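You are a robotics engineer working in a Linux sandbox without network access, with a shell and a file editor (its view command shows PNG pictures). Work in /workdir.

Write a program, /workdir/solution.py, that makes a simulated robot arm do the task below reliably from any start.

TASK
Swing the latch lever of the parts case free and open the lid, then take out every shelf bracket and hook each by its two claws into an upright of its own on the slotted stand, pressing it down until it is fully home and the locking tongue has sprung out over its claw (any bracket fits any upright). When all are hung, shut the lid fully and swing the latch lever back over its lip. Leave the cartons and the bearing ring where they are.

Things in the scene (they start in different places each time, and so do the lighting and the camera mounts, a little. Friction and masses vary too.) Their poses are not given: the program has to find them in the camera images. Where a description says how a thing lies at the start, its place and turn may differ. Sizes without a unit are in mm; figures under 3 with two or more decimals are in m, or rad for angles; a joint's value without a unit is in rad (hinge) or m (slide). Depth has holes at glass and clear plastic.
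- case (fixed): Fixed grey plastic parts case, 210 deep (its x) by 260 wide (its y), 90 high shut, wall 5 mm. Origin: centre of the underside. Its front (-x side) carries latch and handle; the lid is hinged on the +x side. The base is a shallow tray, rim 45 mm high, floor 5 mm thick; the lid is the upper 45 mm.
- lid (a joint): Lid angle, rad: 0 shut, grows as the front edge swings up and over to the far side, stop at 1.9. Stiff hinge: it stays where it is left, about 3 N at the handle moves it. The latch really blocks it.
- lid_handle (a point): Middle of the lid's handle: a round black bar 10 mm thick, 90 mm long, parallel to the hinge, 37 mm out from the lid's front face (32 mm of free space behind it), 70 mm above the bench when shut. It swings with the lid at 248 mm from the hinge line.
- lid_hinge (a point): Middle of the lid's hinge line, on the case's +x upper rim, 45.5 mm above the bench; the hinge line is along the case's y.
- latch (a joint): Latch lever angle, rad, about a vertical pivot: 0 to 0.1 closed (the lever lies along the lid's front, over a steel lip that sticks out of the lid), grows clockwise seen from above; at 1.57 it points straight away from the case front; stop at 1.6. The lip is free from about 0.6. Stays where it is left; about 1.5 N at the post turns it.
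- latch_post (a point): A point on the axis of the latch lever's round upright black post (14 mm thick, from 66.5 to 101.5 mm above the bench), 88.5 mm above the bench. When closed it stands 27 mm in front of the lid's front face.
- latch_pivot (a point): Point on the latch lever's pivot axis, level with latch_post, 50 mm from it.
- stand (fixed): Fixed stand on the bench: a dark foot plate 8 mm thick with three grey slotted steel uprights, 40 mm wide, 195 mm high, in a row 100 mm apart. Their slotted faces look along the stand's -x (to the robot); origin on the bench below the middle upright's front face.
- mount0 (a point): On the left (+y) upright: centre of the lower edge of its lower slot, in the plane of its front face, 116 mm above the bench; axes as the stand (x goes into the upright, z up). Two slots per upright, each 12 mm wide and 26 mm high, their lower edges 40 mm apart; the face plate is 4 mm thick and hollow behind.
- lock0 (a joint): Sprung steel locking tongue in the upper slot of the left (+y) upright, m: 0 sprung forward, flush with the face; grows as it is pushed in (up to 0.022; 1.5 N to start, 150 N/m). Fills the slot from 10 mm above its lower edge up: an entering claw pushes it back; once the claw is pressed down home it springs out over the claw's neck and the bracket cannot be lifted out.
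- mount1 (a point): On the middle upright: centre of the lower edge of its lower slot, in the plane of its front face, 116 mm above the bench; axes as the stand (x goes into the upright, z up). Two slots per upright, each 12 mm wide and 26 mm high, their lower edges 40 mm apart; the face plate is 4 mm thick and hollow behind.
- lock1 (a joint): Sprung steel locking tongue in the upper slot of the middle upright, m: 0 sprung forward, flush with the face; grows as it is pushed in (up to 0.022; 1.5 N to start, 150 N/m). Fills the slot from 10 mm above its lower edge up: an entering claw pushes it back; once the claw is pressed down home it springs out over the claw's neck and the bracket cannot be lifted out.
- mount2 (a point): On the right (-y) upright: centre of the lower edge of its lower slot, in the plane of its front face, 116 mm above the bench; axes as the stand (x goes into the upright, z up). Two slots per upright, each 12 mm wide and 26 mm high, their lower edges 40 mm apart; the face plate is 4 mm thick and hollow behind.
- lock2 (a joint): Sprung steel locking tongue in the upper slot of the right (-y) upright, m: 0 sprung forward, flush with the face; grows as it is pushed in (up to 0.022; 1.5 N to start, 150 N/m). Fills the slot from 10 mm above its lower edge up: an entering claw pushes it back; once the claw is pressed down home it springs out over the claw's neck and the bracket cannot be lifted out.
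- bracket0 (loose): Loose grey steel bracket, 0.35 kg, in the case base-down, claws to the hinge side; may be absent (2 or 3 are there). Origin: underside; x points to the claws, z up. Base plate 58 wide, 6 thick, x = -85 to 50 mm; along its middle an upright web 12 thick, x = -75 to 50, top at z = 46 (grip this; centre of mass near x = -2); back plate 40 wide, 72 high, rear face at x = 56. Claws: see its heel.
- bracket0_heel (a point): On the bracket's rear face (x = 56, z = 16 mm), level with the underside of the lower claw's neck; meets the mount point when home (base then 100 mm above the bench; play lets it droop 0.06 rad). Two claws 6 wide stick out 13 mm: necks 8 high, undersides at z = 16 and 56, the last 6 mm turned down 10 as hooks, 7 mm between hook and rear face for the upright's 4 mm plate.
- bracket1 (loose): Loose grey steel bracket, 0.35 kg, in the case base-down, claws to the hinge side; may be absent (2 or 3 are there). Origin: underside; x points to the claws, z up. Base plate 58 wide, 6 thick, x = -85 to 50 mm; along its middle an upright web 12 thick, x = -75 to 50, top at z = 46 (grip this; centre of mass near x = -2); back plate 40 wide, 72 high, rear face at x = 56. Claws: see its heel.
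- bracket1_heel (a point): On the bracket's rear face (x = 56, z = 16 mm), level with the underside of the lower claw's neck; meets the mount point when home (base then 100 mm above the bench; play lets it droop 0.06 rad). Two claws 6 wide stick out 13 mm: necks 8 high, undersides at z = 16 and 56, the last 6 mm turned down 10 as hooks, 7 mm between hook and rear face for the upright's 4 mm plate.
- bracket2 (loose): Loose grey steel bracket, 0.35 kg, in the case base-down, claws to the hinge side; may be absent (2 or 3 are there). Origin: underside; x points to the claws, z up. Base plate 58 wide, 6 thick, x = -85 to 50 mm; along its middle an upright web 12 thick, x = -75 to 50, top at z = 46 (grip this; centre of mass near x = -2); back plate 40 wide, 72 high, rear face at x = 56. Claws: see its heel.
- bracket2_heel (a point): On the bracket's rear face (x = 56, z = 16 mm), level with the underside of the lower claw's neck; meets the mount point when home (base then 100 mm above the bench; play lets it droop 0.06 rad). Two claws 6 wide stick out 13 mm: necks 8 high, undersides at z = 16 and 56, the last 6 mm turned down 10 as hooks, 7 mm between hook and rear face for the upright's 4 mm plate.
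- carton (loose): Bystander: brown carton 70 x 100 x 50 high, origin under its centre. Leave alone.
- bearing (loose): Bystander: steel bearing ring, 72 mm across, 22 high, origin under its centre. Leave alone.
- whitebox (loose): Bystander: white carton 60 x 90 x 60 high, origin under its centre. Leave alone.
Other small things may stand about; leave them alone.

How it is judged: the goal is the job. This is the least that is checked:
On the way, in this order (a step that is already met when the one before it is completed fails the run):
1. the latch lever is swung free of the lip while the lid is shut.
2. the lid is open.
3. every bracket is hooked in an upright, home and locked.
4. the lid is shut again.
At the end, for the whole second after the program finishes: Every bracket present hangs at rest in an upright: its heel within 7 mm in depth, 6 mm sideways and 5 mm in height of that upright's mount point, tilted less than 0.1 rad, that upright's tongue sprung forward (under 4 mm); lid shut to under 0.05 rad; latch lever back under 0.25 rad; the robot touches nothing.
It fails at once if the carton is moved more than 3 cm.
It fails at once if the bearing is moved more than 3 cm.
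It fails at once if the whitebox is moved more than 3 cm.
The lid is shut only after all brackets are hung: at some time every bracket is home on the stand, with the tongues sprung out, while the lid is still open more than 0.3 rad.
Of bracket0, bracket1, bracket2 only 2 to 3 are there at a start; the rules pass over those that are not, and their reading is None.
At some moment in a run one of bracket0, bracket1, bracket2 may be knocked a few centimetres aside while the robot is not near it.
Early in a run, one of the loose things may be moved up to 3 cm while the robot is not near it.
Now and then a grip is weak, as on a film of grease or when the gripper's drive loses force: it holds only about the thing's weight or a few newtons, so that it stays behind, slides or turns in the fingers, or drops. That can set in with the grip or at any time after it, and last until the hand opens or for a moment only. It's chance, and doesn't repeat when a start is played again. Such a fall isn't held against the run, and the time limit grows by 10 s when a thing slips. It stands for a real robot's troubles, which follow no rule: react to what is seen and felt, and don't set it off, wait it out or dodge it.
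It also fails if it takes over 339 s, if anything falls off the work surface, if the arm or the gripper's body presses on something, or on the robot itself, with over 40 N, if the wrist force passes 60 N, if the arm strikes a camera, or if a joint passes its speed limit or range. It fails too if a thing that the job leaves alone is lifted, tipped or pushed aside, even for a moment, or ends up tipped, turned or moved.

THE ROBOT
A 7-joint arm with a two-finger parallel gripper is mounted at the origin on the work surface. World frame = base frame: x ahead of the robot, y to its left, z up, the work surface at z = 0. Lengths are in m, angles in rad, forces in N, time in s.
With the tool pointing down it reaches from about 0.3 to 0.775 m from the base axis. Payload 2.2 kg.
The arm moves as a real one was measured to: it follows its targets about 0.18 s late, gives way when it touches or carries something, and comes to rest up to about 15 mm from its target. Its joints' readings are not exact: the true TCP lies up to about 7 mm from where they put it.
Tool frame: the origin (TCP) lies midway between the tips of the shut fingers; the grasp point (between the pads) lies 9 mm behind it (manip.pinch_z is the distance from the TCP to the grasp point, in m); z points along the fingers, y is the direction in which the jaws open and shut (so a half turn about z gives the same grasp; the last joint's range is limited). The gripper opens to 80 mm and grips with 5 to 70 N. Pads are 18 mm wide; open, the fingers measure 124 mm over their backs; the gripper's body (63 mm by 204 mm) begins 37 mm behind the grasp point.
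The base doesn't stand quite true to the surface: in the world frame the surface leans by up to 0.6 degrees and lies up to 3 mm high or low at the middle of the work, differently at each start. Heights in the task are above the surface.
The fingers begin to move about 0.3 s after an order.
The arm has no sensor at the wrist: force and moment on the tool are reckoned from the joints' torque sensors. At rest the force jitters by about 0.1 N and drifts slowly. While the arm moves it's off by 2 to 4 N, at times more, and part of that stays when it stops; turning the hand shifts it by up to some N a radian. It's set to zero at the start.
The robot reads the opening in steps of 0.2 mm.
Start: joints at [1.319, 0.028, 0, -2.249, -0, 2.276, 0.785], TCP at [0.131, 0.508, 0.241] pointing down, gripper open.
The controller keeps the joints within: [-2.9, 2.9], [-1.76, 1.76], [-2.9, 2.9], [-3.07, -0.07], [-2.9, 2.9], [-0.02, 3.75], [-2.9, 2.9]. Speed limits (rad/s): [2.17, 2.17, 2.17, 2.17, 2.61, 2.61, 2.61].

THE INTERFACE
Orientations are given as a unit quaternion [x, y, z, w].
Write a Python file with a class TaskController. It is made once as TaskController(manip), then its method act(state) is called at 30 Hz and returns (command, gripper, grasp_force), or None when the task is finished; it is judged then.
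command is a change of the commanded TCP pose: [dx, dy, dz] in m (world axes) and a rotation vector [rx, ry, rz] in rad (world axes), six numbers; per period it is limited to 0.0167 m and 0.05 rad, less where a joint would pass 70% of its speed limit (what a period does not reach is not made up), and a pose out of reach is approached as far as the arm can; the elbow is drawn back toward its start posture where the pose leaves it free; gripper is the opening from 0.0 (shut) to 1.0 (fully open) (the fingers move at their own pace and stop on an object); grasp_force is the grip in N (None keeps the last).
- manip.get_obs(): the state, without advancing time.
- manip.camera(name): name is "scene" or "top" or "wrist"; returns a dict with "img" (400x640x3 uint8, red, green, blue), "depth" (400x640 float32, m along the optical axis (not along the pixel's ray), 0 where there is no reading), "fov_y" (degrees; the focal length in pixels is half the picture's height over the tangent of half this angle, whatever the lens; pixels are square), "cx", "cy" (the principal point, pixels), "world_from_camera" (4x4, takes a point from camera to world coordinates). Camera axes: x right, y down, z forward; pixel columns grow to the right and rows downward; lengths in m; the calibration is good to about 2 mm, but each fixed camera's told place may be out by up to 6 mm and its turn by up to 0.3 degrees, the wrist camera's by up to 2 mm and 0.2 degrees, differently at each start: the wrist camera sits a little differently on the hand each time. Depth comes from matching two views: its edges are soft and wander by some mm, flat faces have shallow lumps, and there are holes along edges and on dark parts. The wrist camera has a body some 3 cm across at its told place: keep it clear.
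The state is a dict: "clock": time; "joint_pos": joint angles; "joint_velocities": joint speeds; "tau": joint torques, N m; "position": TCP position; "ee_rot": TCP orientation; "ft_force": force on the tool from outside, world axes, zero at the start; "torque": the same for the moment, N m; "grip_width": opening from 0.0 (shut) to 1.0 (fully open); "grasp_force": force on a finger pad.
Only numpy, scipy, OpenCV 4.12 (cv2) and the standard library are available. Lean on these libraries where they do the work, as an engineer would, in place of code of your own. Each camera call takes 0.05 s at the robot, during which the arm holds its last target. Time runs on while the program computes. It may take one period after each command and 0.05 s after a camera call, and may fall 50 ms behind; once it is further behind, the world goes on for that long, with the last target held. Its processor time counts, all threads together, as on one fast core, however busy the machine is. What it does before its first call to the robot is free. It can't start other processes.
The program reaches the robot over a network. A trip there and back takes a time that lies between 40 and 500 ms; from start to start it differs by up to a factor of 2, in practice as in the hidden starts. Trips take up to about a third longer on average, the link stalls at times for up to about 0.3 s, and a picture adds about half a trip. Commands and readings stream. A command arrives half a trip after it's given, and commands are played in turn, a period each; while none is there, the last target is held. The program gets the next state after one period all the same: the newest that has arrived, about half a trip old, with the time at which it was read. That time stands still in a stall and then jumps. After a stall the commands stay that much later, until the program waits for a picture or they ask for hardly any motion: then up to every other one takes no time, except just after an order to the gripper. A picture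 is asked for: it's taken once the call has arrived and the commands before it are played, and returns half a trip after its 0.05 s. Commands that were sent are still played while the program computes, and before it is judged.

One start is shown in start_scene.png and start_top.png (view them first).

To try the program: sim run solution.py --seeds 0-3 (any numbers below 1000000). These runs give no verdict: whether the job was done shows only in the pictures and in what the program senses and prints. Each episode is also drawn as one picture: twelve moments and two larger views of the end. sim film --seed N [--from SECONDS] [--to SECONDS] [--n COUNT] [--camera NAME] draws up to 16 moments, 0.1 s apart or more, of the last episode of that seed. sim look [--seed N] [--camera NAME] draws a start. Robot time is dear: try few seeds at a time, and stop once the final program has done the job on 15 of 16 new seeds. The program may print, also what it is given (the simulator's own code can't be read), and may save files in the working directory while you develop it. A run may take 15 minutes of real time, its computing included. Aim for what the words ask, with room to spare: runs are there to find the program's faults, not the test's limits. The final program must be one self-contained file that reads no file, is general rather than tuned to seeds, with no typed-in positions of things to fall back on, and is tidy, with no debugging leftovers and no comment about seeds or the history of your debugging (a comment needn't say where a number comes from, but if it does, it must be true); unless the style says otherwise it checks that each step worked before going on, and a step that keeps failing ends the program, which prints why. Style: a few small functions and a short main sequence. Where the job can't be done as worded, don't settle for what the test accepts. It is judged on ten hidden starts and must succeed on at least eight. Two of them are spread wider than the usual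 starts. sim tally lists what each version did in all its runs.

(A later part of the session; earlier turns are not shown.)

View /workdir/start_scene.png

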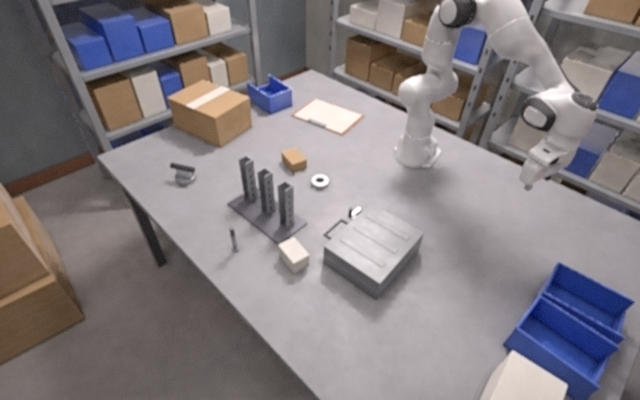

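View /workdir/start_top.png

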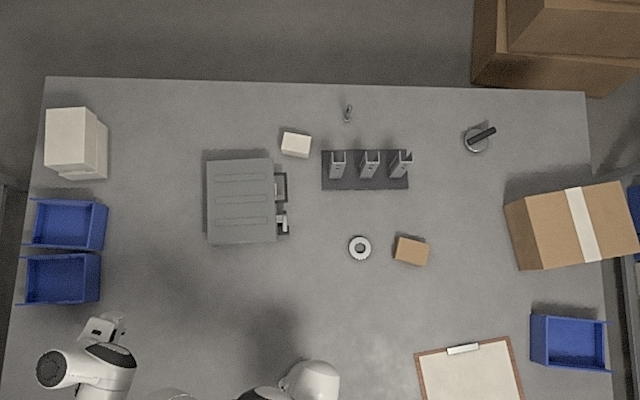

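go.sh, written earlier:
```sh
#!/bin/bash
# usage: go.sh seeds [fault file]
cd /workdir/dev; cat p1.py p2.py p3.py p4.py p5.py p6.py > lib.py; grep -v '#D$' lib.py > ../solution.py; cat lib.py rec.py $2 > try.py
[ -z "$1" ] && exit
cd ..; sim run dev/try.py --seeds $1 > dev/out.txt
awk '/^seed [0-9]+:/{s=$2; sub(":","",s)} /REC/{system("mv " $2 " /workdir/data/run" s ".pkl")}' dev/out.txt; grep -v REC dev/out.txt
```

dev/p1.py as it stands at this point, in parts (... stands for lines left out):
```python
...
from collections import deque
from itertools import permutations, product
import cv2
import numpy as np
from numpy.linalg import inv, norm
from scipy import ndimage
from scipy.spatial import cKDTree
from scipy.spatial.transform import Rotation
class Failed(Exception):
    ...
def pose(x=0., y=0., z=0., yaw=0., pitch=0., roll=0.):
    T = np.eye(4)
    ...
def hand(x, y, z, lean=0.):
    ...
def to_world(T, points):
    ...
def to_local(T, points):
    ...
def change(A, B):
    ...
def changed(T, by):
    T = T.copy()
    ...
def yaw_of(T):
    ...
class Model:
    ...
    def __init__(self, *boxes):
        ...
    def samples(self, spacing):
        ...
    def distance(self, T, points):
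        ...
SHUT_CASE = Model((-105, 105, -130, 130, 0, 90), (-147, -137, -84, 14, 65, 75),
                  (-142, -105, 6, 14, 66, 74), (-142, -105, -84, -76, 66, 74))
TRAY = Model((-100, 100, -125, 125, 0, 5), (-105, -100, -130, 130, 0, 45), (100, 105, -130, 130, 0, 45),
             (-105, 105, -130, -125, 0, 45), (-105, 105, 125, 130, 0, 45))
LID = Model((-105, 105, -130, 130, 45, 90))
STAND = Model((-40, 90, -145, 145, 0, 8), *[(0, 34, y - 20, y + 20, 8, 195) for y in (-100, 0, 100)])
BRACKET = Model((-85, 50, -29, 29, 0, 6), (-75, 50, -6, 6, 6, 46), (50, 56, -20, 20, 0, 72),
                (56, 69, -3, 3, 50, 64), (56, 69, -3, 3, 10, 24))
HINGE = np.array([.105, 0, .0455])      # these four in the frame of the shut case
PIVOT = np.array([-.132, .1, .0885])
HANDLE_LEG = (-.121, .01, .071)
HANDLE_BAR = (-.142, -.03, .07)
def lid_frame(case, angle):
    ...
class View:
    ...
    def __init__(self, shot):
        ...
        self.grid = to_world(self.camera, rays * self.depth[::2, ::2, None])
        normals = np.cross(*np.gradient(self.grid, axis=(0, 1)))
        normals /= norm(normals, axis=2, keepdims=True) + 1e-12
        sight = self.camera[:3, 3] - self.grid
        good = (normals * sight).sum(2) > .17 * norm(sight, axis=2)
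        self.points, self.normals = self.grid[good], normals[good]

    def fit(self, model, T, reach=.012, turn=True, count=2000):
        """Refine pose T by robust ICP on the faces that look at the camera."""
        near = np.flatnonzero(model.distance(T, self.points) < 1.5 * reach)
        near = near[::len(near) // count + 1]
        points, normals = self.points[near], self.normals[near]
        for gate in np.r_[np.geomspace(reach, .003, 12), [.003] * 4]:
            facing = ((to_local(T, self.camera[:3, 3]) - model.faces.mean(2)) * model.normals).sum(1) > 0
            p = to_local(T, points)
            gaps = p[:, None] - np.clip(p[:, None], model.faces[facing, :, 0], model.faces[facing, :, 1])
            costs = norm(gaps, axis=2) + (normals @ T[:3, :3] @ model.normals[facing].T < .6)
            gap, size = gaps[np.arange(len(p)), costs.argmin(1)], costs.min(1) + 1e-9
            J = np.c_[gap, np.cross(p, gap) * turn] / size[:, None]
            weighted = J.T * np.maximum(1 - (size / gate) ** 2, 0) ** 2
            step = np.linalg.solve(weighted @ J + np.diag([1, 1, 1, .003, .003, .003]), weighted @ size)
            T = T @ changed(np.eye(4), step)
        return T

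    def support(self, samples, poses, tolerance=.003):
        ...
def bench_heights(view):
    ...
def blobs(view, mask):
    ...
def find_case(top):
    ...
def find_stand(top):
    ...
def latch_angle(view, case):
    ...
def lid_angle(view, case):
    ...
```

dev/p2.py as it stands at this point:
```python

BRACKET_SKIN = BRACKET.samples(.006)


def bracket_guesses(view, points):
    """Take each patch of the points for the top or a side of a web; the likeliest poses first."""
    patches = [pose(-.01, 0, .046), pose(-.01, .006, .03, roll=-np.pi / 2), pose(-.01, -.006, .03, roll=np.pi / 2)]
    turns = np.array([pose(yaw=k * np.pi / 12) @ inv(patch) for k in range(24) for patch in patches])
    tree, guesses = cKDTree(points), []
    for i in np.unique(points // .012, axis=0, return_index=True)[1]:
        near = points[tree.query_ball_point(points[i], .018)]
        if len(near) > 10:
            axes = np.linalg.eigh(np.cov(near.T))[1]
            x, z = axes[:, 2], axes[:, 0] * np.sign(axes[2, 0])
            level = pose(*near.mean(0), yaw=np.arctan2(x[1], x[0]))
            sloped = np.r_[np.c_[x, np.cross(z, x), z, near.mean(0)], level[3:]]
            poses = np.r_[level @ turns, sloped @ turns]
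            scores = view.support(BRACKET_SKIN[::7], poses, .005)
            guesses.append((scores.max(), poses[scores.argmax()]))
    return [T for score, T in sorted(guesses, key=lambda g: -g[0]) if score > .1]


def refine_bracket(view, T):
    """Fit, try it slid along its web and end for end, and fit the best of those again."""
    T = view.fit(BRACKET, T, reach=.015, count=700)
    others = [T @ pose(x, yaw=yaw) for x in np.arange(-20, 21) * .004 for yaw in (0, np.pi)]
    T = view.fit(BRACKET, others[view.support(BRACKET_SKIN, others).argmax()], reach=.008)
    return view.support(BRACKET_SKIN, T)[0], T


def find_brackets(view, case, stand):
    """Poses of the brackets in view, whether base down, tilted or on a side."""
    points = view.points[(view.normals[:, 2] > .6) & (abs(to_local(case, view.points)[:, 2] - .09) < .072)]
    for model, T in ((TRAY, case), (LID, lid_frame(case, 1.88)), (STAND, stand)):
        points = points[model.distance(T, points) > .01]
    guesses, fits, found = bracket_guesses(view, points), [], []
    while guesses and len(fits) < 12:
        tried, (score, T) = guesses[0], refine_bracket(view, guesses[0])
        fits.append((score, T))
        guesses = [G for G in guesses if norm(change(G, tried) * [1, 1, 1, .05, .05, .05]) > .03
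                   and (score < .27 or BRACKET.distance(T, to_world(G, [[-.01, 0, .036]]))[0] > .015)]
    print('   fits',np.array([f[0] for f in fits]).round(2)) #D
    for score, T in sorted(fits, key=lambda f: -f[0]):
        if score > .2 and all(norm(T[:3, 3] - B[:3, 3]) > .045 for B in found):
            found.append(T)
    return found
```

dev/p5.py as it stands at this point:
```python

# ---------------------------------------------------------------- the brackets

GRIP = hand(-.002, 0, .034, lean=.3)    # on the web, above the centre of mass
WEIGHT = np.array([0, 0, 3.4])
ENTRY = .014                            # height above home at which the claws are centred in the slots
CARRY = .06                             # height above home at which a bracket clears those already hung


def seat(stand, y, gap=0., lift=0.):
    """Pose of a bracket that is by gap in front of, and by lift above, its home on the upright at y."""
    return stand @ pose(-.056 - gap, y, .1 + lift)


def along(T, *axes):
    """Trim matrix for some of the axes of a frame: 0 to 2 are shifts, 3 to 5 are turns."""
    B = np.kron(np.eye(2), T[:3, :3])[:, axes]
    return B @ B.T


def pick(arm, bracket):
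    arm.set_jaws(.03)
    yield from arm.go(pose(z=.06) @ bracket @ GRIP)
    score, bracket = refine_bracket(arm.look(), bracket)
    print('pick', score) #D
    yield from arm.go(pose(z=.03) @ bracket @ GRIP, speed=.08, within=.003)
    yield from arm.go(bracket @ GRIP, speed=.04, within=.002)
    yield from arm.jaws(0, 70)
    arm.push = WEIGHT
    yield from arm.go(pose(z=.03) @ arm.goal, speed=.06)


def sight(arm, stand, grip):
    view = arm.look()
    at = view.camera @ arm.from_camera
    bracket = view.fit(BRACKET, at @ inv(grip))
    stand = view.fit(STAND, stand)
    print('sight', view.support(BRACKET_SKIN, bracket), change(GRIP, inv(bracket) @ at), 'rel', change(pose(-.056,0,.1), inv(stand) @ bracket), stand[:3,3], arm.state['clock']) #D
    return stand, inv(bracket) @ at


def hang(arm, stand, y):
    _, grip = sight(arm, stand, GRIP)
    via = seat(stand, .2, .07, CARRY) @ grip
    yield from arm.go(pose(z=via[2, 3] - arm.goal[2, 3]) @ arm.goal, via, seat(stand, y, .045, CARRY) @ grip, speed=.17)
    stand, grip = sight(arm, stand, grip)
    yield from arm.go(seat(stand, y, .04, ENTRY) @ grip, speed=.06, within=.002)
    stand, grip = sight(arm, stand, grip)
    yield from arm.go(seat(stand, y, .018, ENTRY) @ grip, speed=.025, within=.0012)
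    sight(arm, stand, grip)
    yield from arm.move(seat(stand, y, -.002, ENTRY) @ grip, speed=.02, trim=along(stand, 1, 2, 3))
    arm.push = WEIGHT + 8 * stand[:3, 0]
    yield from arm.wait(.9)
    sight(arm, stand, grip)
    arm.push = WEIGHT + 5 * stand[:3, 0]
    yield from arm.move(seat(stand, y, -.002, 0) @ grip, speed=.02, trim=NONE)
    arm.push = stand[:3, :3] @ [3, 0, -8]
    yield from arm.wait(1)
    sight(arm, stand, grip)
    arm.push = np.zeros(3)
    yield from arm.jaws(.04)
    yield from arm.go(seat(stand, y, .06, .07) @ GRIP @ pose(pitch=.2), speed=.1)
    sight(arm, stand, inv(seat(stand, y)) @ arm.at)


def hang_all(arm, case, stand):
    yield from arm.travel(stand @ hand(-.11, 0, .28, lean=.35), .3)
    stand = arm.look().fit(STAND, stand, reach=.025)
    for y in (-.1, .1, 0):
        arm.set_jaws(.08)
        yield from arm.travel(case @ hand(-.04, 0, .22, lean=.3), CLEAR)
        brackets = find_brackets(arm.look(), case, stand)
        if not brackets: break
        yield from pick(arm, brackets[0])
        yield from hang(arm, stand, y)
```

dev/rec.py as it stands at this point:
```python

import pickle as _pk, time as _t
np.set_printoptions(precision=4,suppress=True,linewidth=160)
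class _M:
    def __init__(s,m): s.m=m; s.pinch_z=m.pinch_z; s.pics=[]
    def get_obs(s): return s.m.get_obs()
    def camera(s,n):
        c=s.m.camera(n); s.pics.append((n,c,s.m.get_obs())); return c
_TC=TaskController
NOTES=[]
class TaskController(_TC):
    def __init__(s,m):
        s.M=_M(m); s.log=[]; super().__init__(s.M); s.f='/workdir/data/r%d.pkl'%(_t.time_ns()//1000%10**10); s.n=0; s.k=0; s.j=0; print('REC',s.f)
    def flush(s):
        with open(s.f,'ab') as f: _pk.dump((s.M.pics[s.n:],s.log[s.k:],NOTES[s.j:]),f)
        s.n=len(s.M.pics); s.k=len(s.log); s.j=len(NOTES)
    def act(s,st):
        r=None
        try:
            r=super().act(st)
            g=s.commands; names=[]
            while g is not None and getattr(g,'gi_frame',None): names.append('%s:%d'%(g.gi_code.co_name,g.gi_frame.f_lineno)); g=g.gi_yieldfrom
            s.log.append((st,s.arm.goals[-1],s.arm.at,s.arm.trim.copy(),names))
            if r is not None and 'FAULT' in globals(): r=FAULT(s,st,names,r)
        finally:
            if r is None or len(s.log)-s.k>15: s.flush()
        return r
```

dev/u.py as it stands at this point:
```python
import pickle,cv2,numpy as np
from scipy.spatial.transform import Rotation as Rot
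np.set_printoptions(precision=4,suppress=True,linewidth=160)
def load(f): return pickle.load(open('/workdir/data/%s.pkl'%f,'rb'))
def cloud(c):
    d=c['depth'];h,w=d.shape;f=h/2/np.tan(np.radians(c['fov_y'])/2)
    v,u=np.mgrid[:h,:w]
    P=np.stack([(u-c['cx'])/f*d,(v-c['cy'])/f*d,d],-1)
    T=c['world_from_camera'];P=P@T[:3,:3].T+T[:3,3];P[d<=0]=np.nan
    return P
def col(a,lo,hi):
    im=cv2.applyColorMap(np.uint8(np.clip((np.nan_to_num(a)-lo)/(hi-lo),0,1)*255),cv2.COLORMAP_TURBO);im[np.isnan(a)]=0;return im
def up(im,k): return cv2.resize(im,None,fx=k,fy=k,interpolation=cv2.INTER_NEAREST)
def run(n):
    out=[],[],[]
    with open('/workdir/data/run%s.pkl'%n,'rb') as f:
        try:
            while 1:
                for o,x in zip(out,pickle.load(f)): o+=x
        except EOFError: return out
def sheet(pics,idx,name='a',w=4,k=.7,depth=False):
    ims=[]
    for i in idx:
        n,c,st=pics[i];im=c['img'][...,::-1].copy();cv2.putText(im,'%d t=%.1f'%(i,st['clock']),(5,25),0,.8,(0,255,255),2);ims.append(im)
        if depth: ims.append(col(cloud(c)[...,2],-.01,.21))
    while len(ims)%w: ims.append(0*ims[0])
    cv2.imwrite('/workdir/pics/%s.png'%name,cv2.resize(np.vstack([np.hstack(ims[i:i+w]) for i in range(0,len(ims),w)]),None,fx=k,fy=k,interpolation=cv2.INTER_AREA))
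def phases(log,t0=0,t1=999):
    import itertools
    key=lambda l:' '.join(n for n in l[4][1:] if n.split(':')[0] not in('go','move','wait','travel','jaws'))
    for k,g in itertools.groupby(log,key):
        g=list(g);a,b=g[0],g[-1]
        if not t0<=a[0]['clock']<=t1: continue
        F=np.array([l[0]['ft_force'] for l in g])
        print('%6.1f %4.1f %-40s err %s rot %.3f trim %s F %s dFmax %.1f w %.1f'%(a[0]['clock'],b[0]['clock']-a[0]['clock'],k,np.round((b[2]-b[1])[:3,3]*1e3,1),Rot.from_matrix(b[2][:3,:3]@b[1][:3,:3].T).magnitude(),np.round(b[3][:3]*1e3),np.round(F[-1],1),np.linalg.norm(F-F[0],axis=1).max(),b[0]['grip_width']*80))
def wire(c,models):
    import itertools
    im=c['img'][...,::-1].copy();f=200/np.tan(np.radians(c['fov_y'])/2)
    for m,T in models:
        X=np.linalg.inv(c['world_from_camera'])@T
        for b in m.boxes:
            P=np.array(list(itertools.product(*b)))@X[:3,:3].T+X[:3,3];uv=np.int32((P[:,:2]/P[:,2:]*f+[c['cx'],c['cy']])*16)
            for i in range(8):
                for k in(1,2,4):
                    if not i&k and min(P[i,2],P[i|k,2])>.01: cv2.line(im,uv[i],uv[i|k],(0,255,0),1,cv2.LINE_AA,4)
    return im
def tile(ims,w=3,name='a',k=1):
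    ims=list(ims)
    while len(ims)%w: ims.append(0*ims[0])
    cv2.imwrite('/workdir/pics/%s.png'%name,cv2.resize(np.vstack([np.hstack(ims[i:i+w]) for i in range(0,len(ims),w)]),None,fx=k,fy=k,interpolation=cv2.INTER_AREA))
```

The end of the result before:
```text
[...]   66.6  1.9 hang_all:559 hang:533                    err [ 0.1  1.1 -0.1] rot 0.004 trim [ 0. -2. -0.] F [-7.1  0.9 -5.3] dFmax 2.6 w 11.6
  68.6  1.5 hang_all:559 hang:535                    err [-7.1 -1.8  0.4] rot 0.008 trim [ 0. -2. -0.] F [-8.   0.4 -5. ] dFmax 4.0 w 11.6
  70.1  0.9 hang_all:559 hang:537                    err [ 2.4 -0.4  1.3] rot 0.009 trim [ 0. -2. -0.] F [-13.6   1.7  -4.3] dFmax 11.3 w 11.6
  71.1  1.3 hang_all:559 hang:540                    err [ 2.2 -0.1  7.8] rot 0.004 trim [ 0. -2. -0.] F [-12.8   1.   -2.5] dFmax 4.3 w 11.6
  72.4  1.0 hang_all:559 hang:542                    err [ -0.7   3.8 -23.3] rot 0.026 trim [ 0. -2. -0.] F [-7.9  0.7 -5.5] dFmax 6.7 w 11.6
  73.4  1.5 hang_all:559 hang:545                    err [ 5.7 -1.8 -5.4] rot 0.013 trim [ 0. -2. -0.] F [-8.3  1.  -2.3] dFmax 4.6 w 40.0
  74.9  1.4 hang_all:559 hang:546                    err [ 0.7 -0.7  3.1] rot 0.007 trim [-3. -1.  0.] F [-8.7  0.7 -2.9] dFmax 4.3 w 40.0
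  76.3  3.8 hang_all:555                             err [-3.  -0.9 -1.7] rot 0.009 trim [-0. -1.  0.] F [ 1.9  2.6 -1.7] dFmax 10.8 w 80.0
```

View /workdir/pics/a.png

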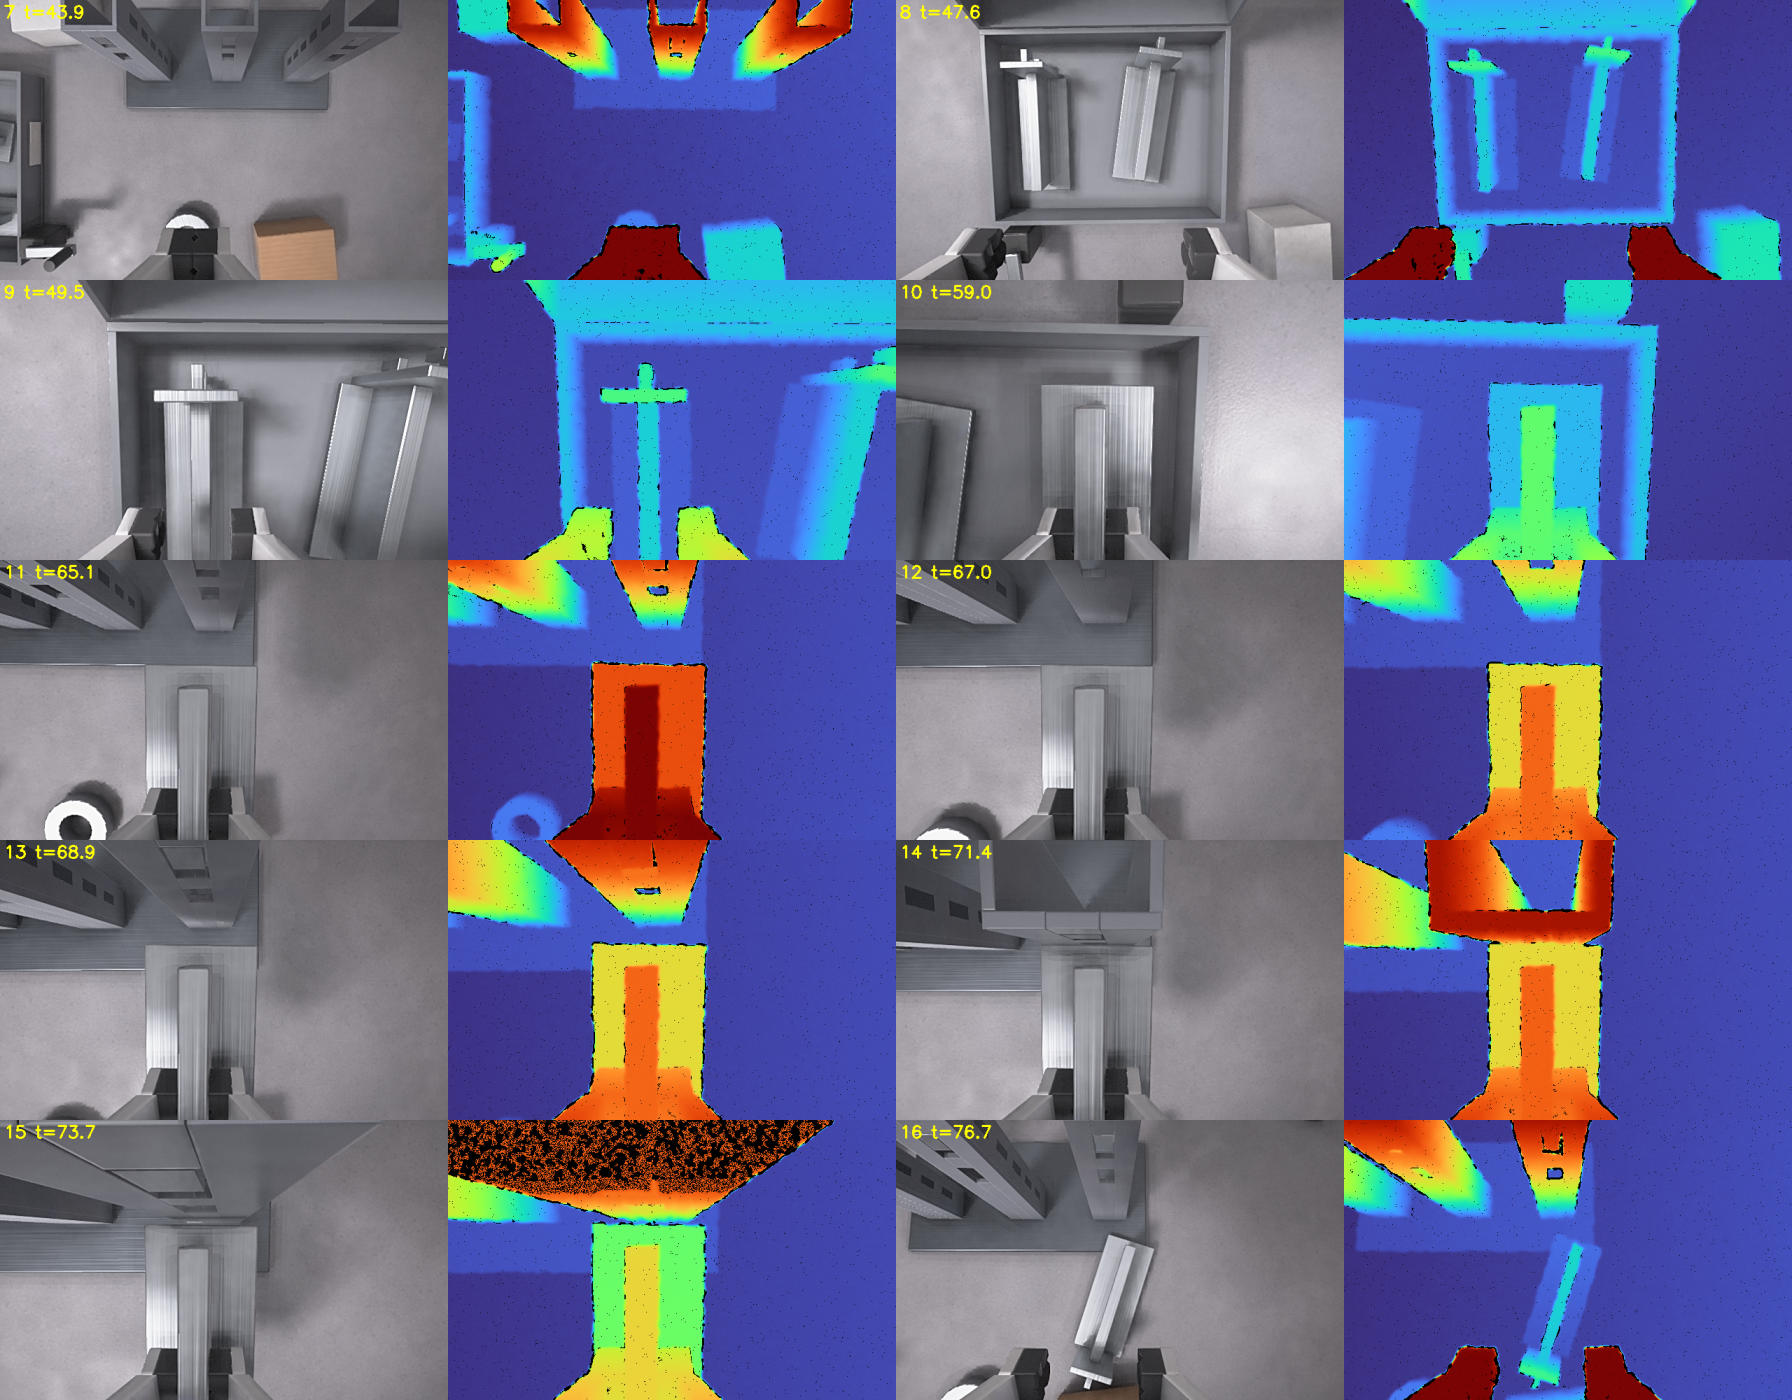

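```bash
cd /workdir/dev; cp ../data/run1.pkl ../data/runB.pkl; python3 - <<'E'
s=open('p1.py').read()
s=s.replace('''turn=True, count=2000):
        """Refine pose T by robust ICP on the faces that look at the camera."""''','''turn=(1, 1, 1), count=2000):
        """Refine pose T by robust ICP on the faces that look at the camera; turn picks the axes it may turn about."""''')
open('p1.py','w').write(s)
s=open('p2.py').read()
s=s.replace("BRACKET_SKIN = BRACKET.samples(.006)","""# The top of the back plate is sampled more densely, as it tells the two ends apart.
BRACKET_SKIN = np.r_[BRACKET.samples(.006), Model((51, 55, -18, 18, 72, 72)).samples(.0015)]""")
open('p2.py','w').write(s)
s=open('p5.py').read()
s=s.replace("score, bracket = refine_bracket(arm.look(), bracket)","view = arm.look(); bracket = view.fit(BRACKET, bracket); score = view.support(BRACKET_SKIN, bracket)")
s=s.replace("view.fit(BRACKET, at @ inv(grip))","view.fit(BRACKET, at @ inv(grip), turn=(0, 1, 0) if arm.width<.02 else 1)")
open('p5.py','w').write(s)
E
sed -i 's/turn=False/turn=(0, 0, 0)/' p4.py
./go.sh 2;  python3 -c "
from u import *
p,l,_=run(2);phases(l,45,80);sheet(p,range(7,17),depth=True)"
```

View /workdir/pics/a.png

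```text
seed 2: stopped at 137.63 s: the program stopped with an error, or used up its computing time (137.63 s, 2.23 s of it while the program computed)
  peaks (forces smoothed over 0.04 s; joint_speed as a share of its limit): {'wrist_N': 19.65, 'joint_speed': 0.49}
  printed:
    Traceback (most recent call last):
      File "/workdir/dev/try.py", line 614, in act
        if r is None or len(s.log)-s.k>15: s.flush()
                                           ~~~~~~~^^
      File "/workdir/dev/try.py", line 603, in flush
        with open(s.f,'ab') as f: _pk.dump((s.M.pics[s.n:],s.log[s.k:],NOTES[s.j:]),f)
                                  ~~~~~~~~^^^^^^^^^^^^^^^^^^^^^^^^^^^^^^^^^^^^^^^^^^^^
    OSError: [Errno 27] File too large
    latch 0.014854829673691661 [0.5477 0.2751 0.0042] 5.8833
    latch 1.277959866795554 [0.5479 0.2755 0.0043] 17.8
    lid 0.6672644921877009 31.4
    lid 1.8086999409021571 41.9667
       fits [ 0.33  0.21  0.01  0.08 -0.18 -0.19  0.36  0.06 -0.19]
    pick [0.2073]
    sight [0.162] [-0.0011 -0.0004  0.0024 -0.      0.0005 -0.    ] rel [-0.0812  0.4446 -0.0612  0.0021 -0.0159  1.575 ] [ 0.5235 -0.1642  0.0035] 56.2667
    sight [0.208] [ 0.0002 -0.0007  0.0025 -0.      0.0018 -0.    ] rel [-0.0455 -0.0982  0.0608 -0.0008 -0.0031  0.0001] [ 0.5218 -0.1635  0.0015] 62.375
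    sight [0.1218] [ 0.0013 -0.0007  0.0025 -0.      0.0043 -0.    ] rel [-0.0406 -0.1     0.0135 -0.0014 -0.0018  0.0015] [ 0.5213 -0.163   0.001 ] 64.1417
    sight [0.2125] [-0.0005 -0.0004  0.0025 -0.      0.0035 -0.    ] rel [-0.0167 -0.1005  0.0141 -0.0029  0.0016 -0.0009] [ 0.5217 -0.163   0.0009] 66.0167
    sight [0.2065] [-0.0007 -0.0007  0.0025  0.      0.0107 -0.    ] rel [-0.0015 -0.1008  0.0148 -0.0034  0.0057  0.0124] [ 0.5249 -0.1635  0.0009] 68.525
    sight [0.188] [ 0.001  -0.001   0.0025  0.      0.0235 -0.    ] rel [-0.0071 -0.0987 -0.0017  0.0042 -0.0132 -0.0201] [ 0.5252 -0.1638  0.0007] 70.8583
    sight [0.2348] [-0.0536  0.0035  0.077  -0.0151 -0.1419  0.001 ] rel [-0.0003 -0.1019 -0.004   0.0089 -0.0549  0.0018] [ 0.5198 -0.1649  0.0006] 73.8
       fits [ 0.35  0.19 -0.   -0.18 -0.26  0.19 -0.22 -0.26 -0.18]
    pick [0.2481]
    sight [0.0988] [ 0.0021 -0.001   0.0008  0.      0.0004  0.    ] rel [ 0.0555  0.4689 -0.0616 -0.0003 -0.0171  1.5735] [ 0.5235 -0.1642  0.0035] 85.7667
    sight [0.1077] [ 0.0018 -0.0012  0.0007 -0.     -0.0002  0.    ] rel [-0.0454  0.094   0.0593 -0.0098  0.004  -0.0007] [ 0.5252 -0.1579  0.0038] 90.6417
    sight [0.1166] [ 0.002  -0.0008  0.0007  0.     -0.0001 -0.    ] rel [-0.0376  0.0991  0.0138  0.0009 -0.0075 -0.0069] [ 0.5248 -0.1566  0.0032] 92.7333
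    sight [0.1062] [ 0.0019 -0.0011  0.0007  0.      0.0005 -0.    ] rel [-0.0179  0.1009  0.0136  0.0033  0.0041 -0.0011] [ 0.5252 -0.1578  0.0031] 96.6083
    sight [0.1976] [-0.0011 -0.0006  0.0008  0.      0.0042 -0.    ] rel [ 0.      0.1002  0.0159  0.0041  0.0026 -0.0057] [ 0.5278 -0.1586  0.0032] 99.0833
    sight [0.1055] [ 0.002  -0.0012  0.0007  0.      0.0181 -0.    ] rel [-0.0042  0.0989 -0.0013  0.0034 -0.0115 -0.0026] [ 0.5274 -0.1581  0.0026] 101.3583
    sight [0.2311] [-0.054   0.0022  0.0774 -0.0025 -0.1421 -0.0166] rel [ 0.0002  0.0967 -0.0037 -0.0024 -0.0565  0.0154] [ 0.5242 -0.1545  0.0027] 104.2667
       fits [0.3  0.15 0.03 0.05]
    pick [0.2192]
    sight [0.1724] [ 0.0024 -0.0015  0.0026 -0.      0.0092 -0.    ] rel [-0.0035  0.4453 -0.0619  0.0063 -0.0159  1.589 ] [ 0.5235 -0.1642  0.0035] 114.8167
    sight [0.1783] [ 0.0024 -0.0014  0.0024 -0.      0.0076 -0.    ] rel [-0.0442 -0.0029  0.0592 -0.0069  0.0033 -0.0011] [ 0.524  -0.1609  0.0031] 120.5
    sight [0.1835] [ 0.0023 -0.0014  0.0025 -0.      0.009  -0.    ] rel [-0.037   0.0004  0.0142 -0.0042 -0.0073  0.0024] [ 0.5235 -0.1602  0.003 ] 122.675
    sight [0.1642] [ 0.0025 -0.0013  0.0024 -0.      0.006  -0.    ] rel [-0.0175  0.0002  0.014   0.0043  0.0032 -0.0014] [ 0.5236 -0.1607  0.0027] 124.9083
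    sight [0.1033] [ 0.0033 -0.0011  0.0025 -0.      0.017  -0.    ] rel [-0.004  -0.      0.0149  0.0018  0.0049 -0.0002] [ 0.5265 -0.1614  0.0026] 127.4167
    sight [0.0758] [ 0.0032 -0.0006  0.0024 -0.      0.0235 -0.    ] rel [-0.0039 -0.0012 -0.0009  0.0004 -0.004  -0.0027] [ 0.5255 -0.1604  0.0022] 129.8417
    sight [0.2571] [-0.0537 -0.0002  0.0756  0.0005 -0.1397  0.0036] rel [-0.0001  0.0003 -0.0038 -0.0012 -0.055   0.0034] [ 0.5231 -0.1621  0.0034] 132.7417
    lid 1.8614612486648947 137.1167
seed 2 drawn, picture: /workdir/pics/film_25_2.png
1 run
Traceback (most recent call last):
  File "<string>", line 3, in <module>
    p,l,_=run(2);phases(l,45,80);sheet(p,range(7,17),depth=True)
          ~~~^^^
  File "/workdir/dev/u.py", line 19, in run
    for o,x in zip(out,pickle.load(f)): o+=x
                       ~~~~~~~~~~~^^^
_pickle.UnpicklingError: pickle data was truncated
```

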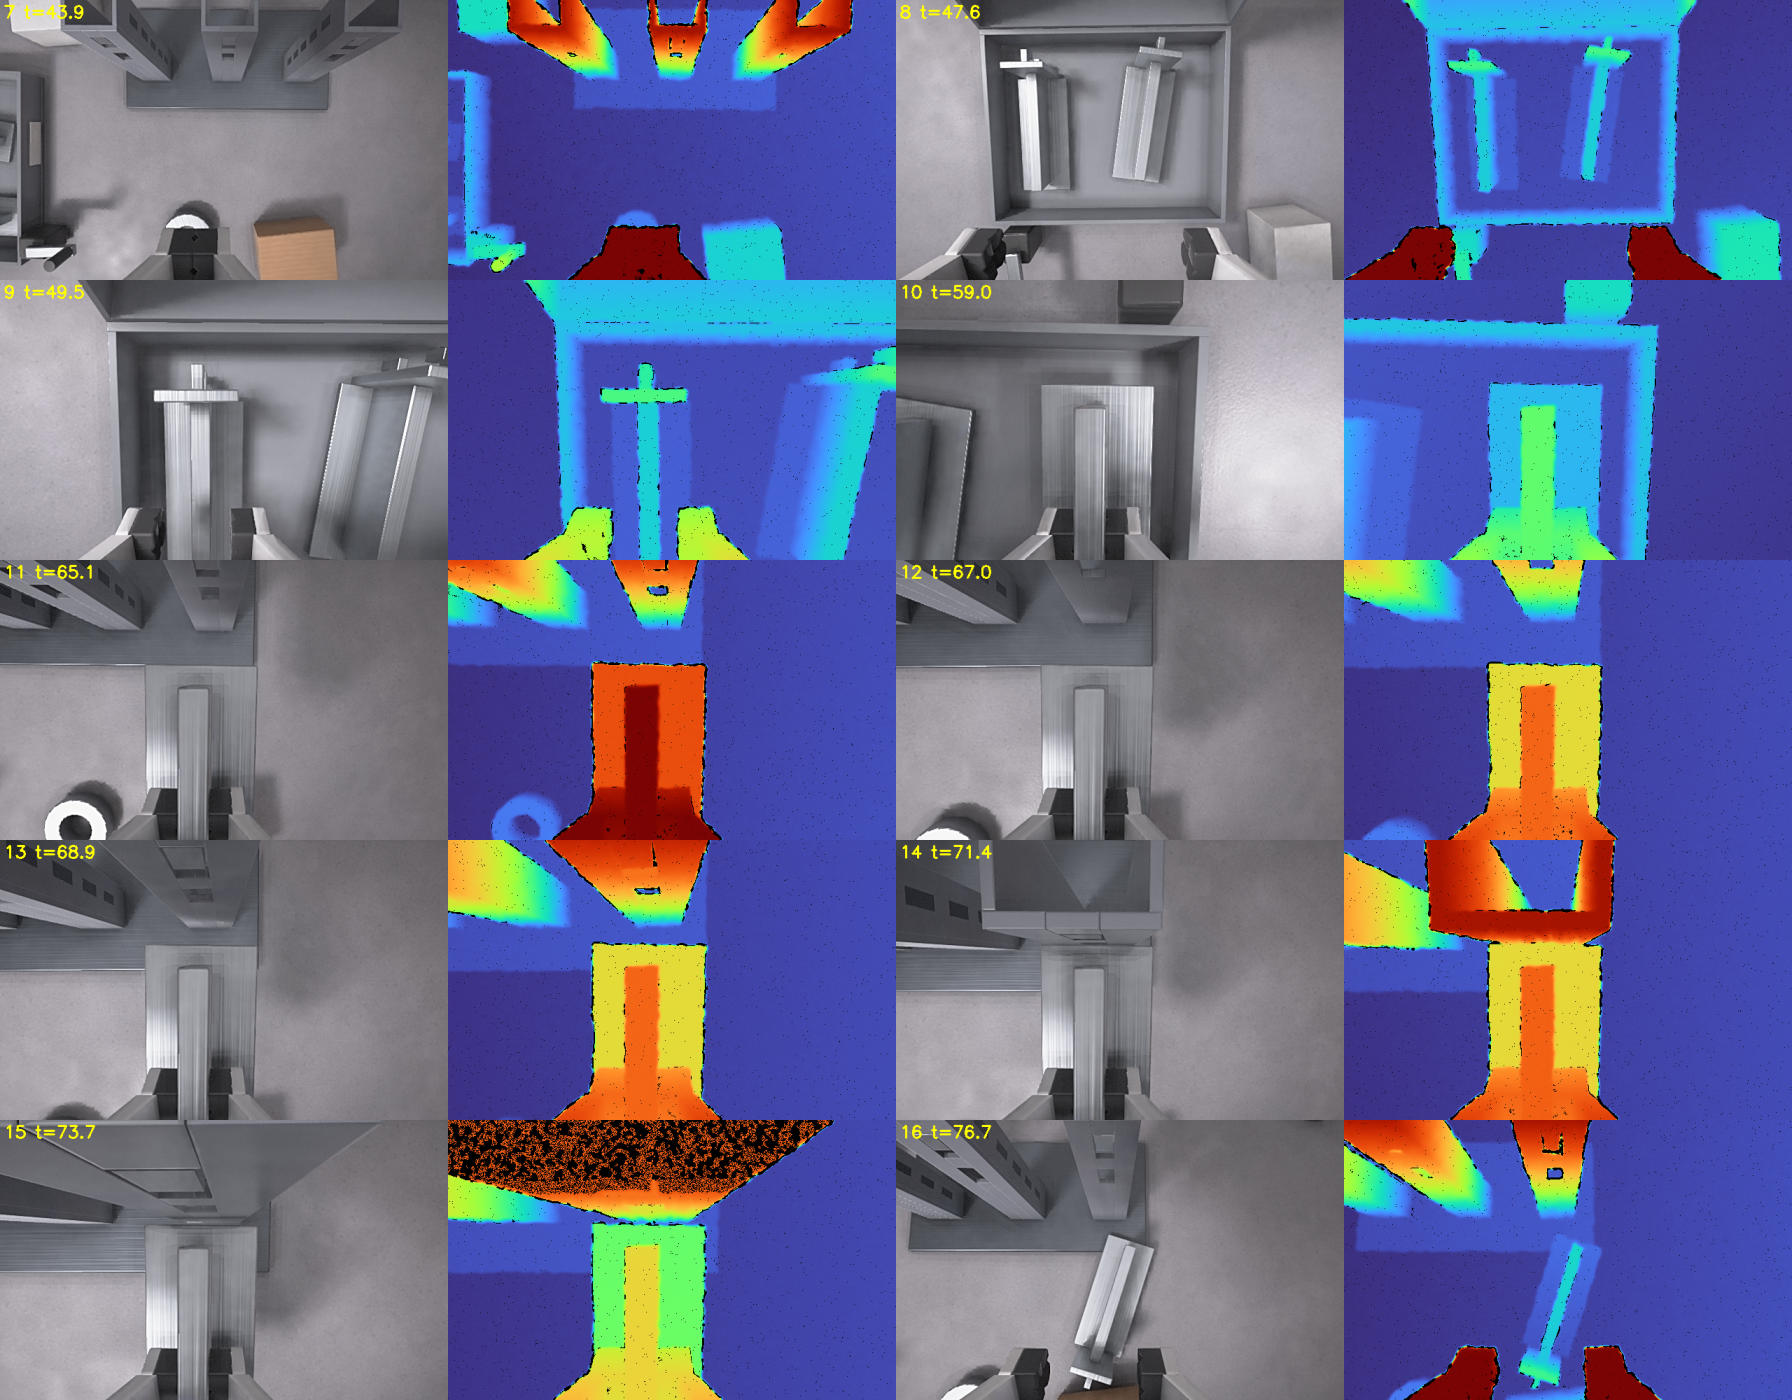

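```bash
cd /workdir/dev; df -h /workdir | tail -1; ls -la ../data/run2.pkl; cp ../data/run2.pkl ../data/runC.pkl
python3 - <<'E'
s=open('rec.py').read()
s=s.replace("s.pics.append((n,c,","s.pics.append((n,dict(c,img=cv2.imencode('.jpg',c['img'])[1],depth=np.uint16(np.clip(c['depth'],0,3)*20000)),")
open('rec.py','w').write(s)
s=open('u.py').read()
s=s.replace("        except EOFError: return out","""        except (EOFError,pickle.UnpicklingError): pass
    for _,c,_ in out[0]:
        if c['depth'].dtype==np.uint16: c['img']=cv2.imdecode(c['img'],1);c['depth']=np.float32(c['depth']/20000)
    return out""")
open('u.py','w').write(s)
E
python3 -c "
from u import *
p,l,_=run(2);phases(l,45,80);sheet(p,[8,9,10,12,13,14,15,16,25,34],depth=True)"
```

View /workdir/pics/a.png

```text
/dev/vda        252G  2.7G   79G   4% /
-rw-r--r-- 1 agent agent 67108864 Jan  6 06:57 ../data/run2.pkl
  45.4  3.8 hang_all:556                             err [-2.9 -1.6 -1.5] rot 0.012 trim [1. 1. 1.] F [ 1.4  0.1 -2.3] dFmax 5.0 w 80.0
  49.2  2.1 hang_all:559 pick:508                    err [ 0.7  1.6 -1.8] rot 0.005 trim [1. 0. 2.] F [ 0.3  0.2 -3. ] dFmax 3.9 w 30.1
  51.3  1.3 hang_all:559 pick:511                    err [-1.6 -2.   2.3] rot 0.007 trim [ 0. -1.  2.] F [ 0.1 -1.5 -0.3] dFmax 5.7 w 30.1
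  52.6  1.3 hang_all:559 pick:512                    err [-0.2 -0.8  2. ] rot 0.002 trim [2. 1. 2.] F [-0.1 -0.9  0.9] dFmax 3.1 w 30.1
  54.0  0.9 hang_all:559 pick:513                    err [ 1.7 -0.6  2.3] rot 0.030 trim [2. 1. 2.] F [-2.2 -1.7  0.8] dFmax 3.3 w 11.6
  54.9  1.1 hang_all:559 pick:515                    err [2.6 1.1 1.5] rot 0.014 trim [-1.  0.  0.] F [-0.4 -0.7 -3.3] dFmax 7.6 w 11.6
  56.0  6.0 hang_all:560 hang:530                    err [-0.5  1.7 -1.2] rot 0.004 trim [-0.  0.  1.] F [-2.1 -1.1 -4.2] dFmax 5.1 w 11.6
  62.0  1.8 hang_all:560 hang:532                    err [-0.7  1.9 -0.6] rot 0.005 trim [ 0. -2.  1.] F [-1.8 -2.  -3.5] dFmax 3.4 w 11.6
  63.8  1.8 hang_all:560 hang:534                    err [-0.3  0.   0.1] rot 0.003 trim [-0. -2.  1.] F [-3.7 -2.5 -4.4] dFmax 4.2 w 11.6
  65.7  1.5 hang_all:560 hang:536                    err [-9.4  1.7 -0.2] rot 0.004 trim [ 0. -2.  1.] F [-5.  -0.4 -4.2] dFmax 3.6 w 11.6
  67.3  0.9 hang_all:560 hang:538                    err [-3.2  0.1 -0. ] rot 0.008 trim [ 0. -2.  1.] F [-14.7   1.1  -2.6] dFmax 21.5 w 11.6
  68.2  1.2 hang_all:560 hang:541                    err [-3.5  0.   8.5] rot 0.007 trim [ 0. -2.  1.] F [-12.6  -0.4  -1.4] dFmax 4.4 w 11.6
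  69.5  1.0 hang_all:560 hang:543                    err [-3.7  0.2 -2.1] rot 0.007 trim [ 0. -2.  1.] F [-14.2   1.8  10.7] dFmax 20.5 w 11.6
  70.5  1.4 hang_all:560 hang:546                    err [ 0.2 -0.2 -0.1] rot 0.006 trim [ 0. -2.  1.] F [-3.6 -1.3  1.3] dFmax 16.4 w 40.0
  71.9  1.5 hang_all:560 hang:547                    err [ 0.4 -3.7  0.8] rot 0.015 trim [-0.  0.  0.] F [-3.2 -2.4 -1. ] dFmax 5.5 w 40.0
  73.5  4.0 hang_all:556                             err [-3.5 -0.5 -2.4] rot 0.003 trim [2. 0. 0.] F [ 0.7 -0.4  0.2] dFmax 6.1 w 80.0
  77.5  2.1 hang_all:559 pick:508                    err [-1.8 -1.5 -2.2] rot 0.007 trim [3. 1. 1.] F [-1.1 -0.3 -0.2] dFmax 3.2 w 30.1
  79.6  1.3 hang_all:559 pick:511                    err [ 0.9 -0.7 -0.7] rot 0.009 trim [1. 1. 1.] F [-0.5 -1.9 -0.8] dFmax 3.1 w 30.1
```

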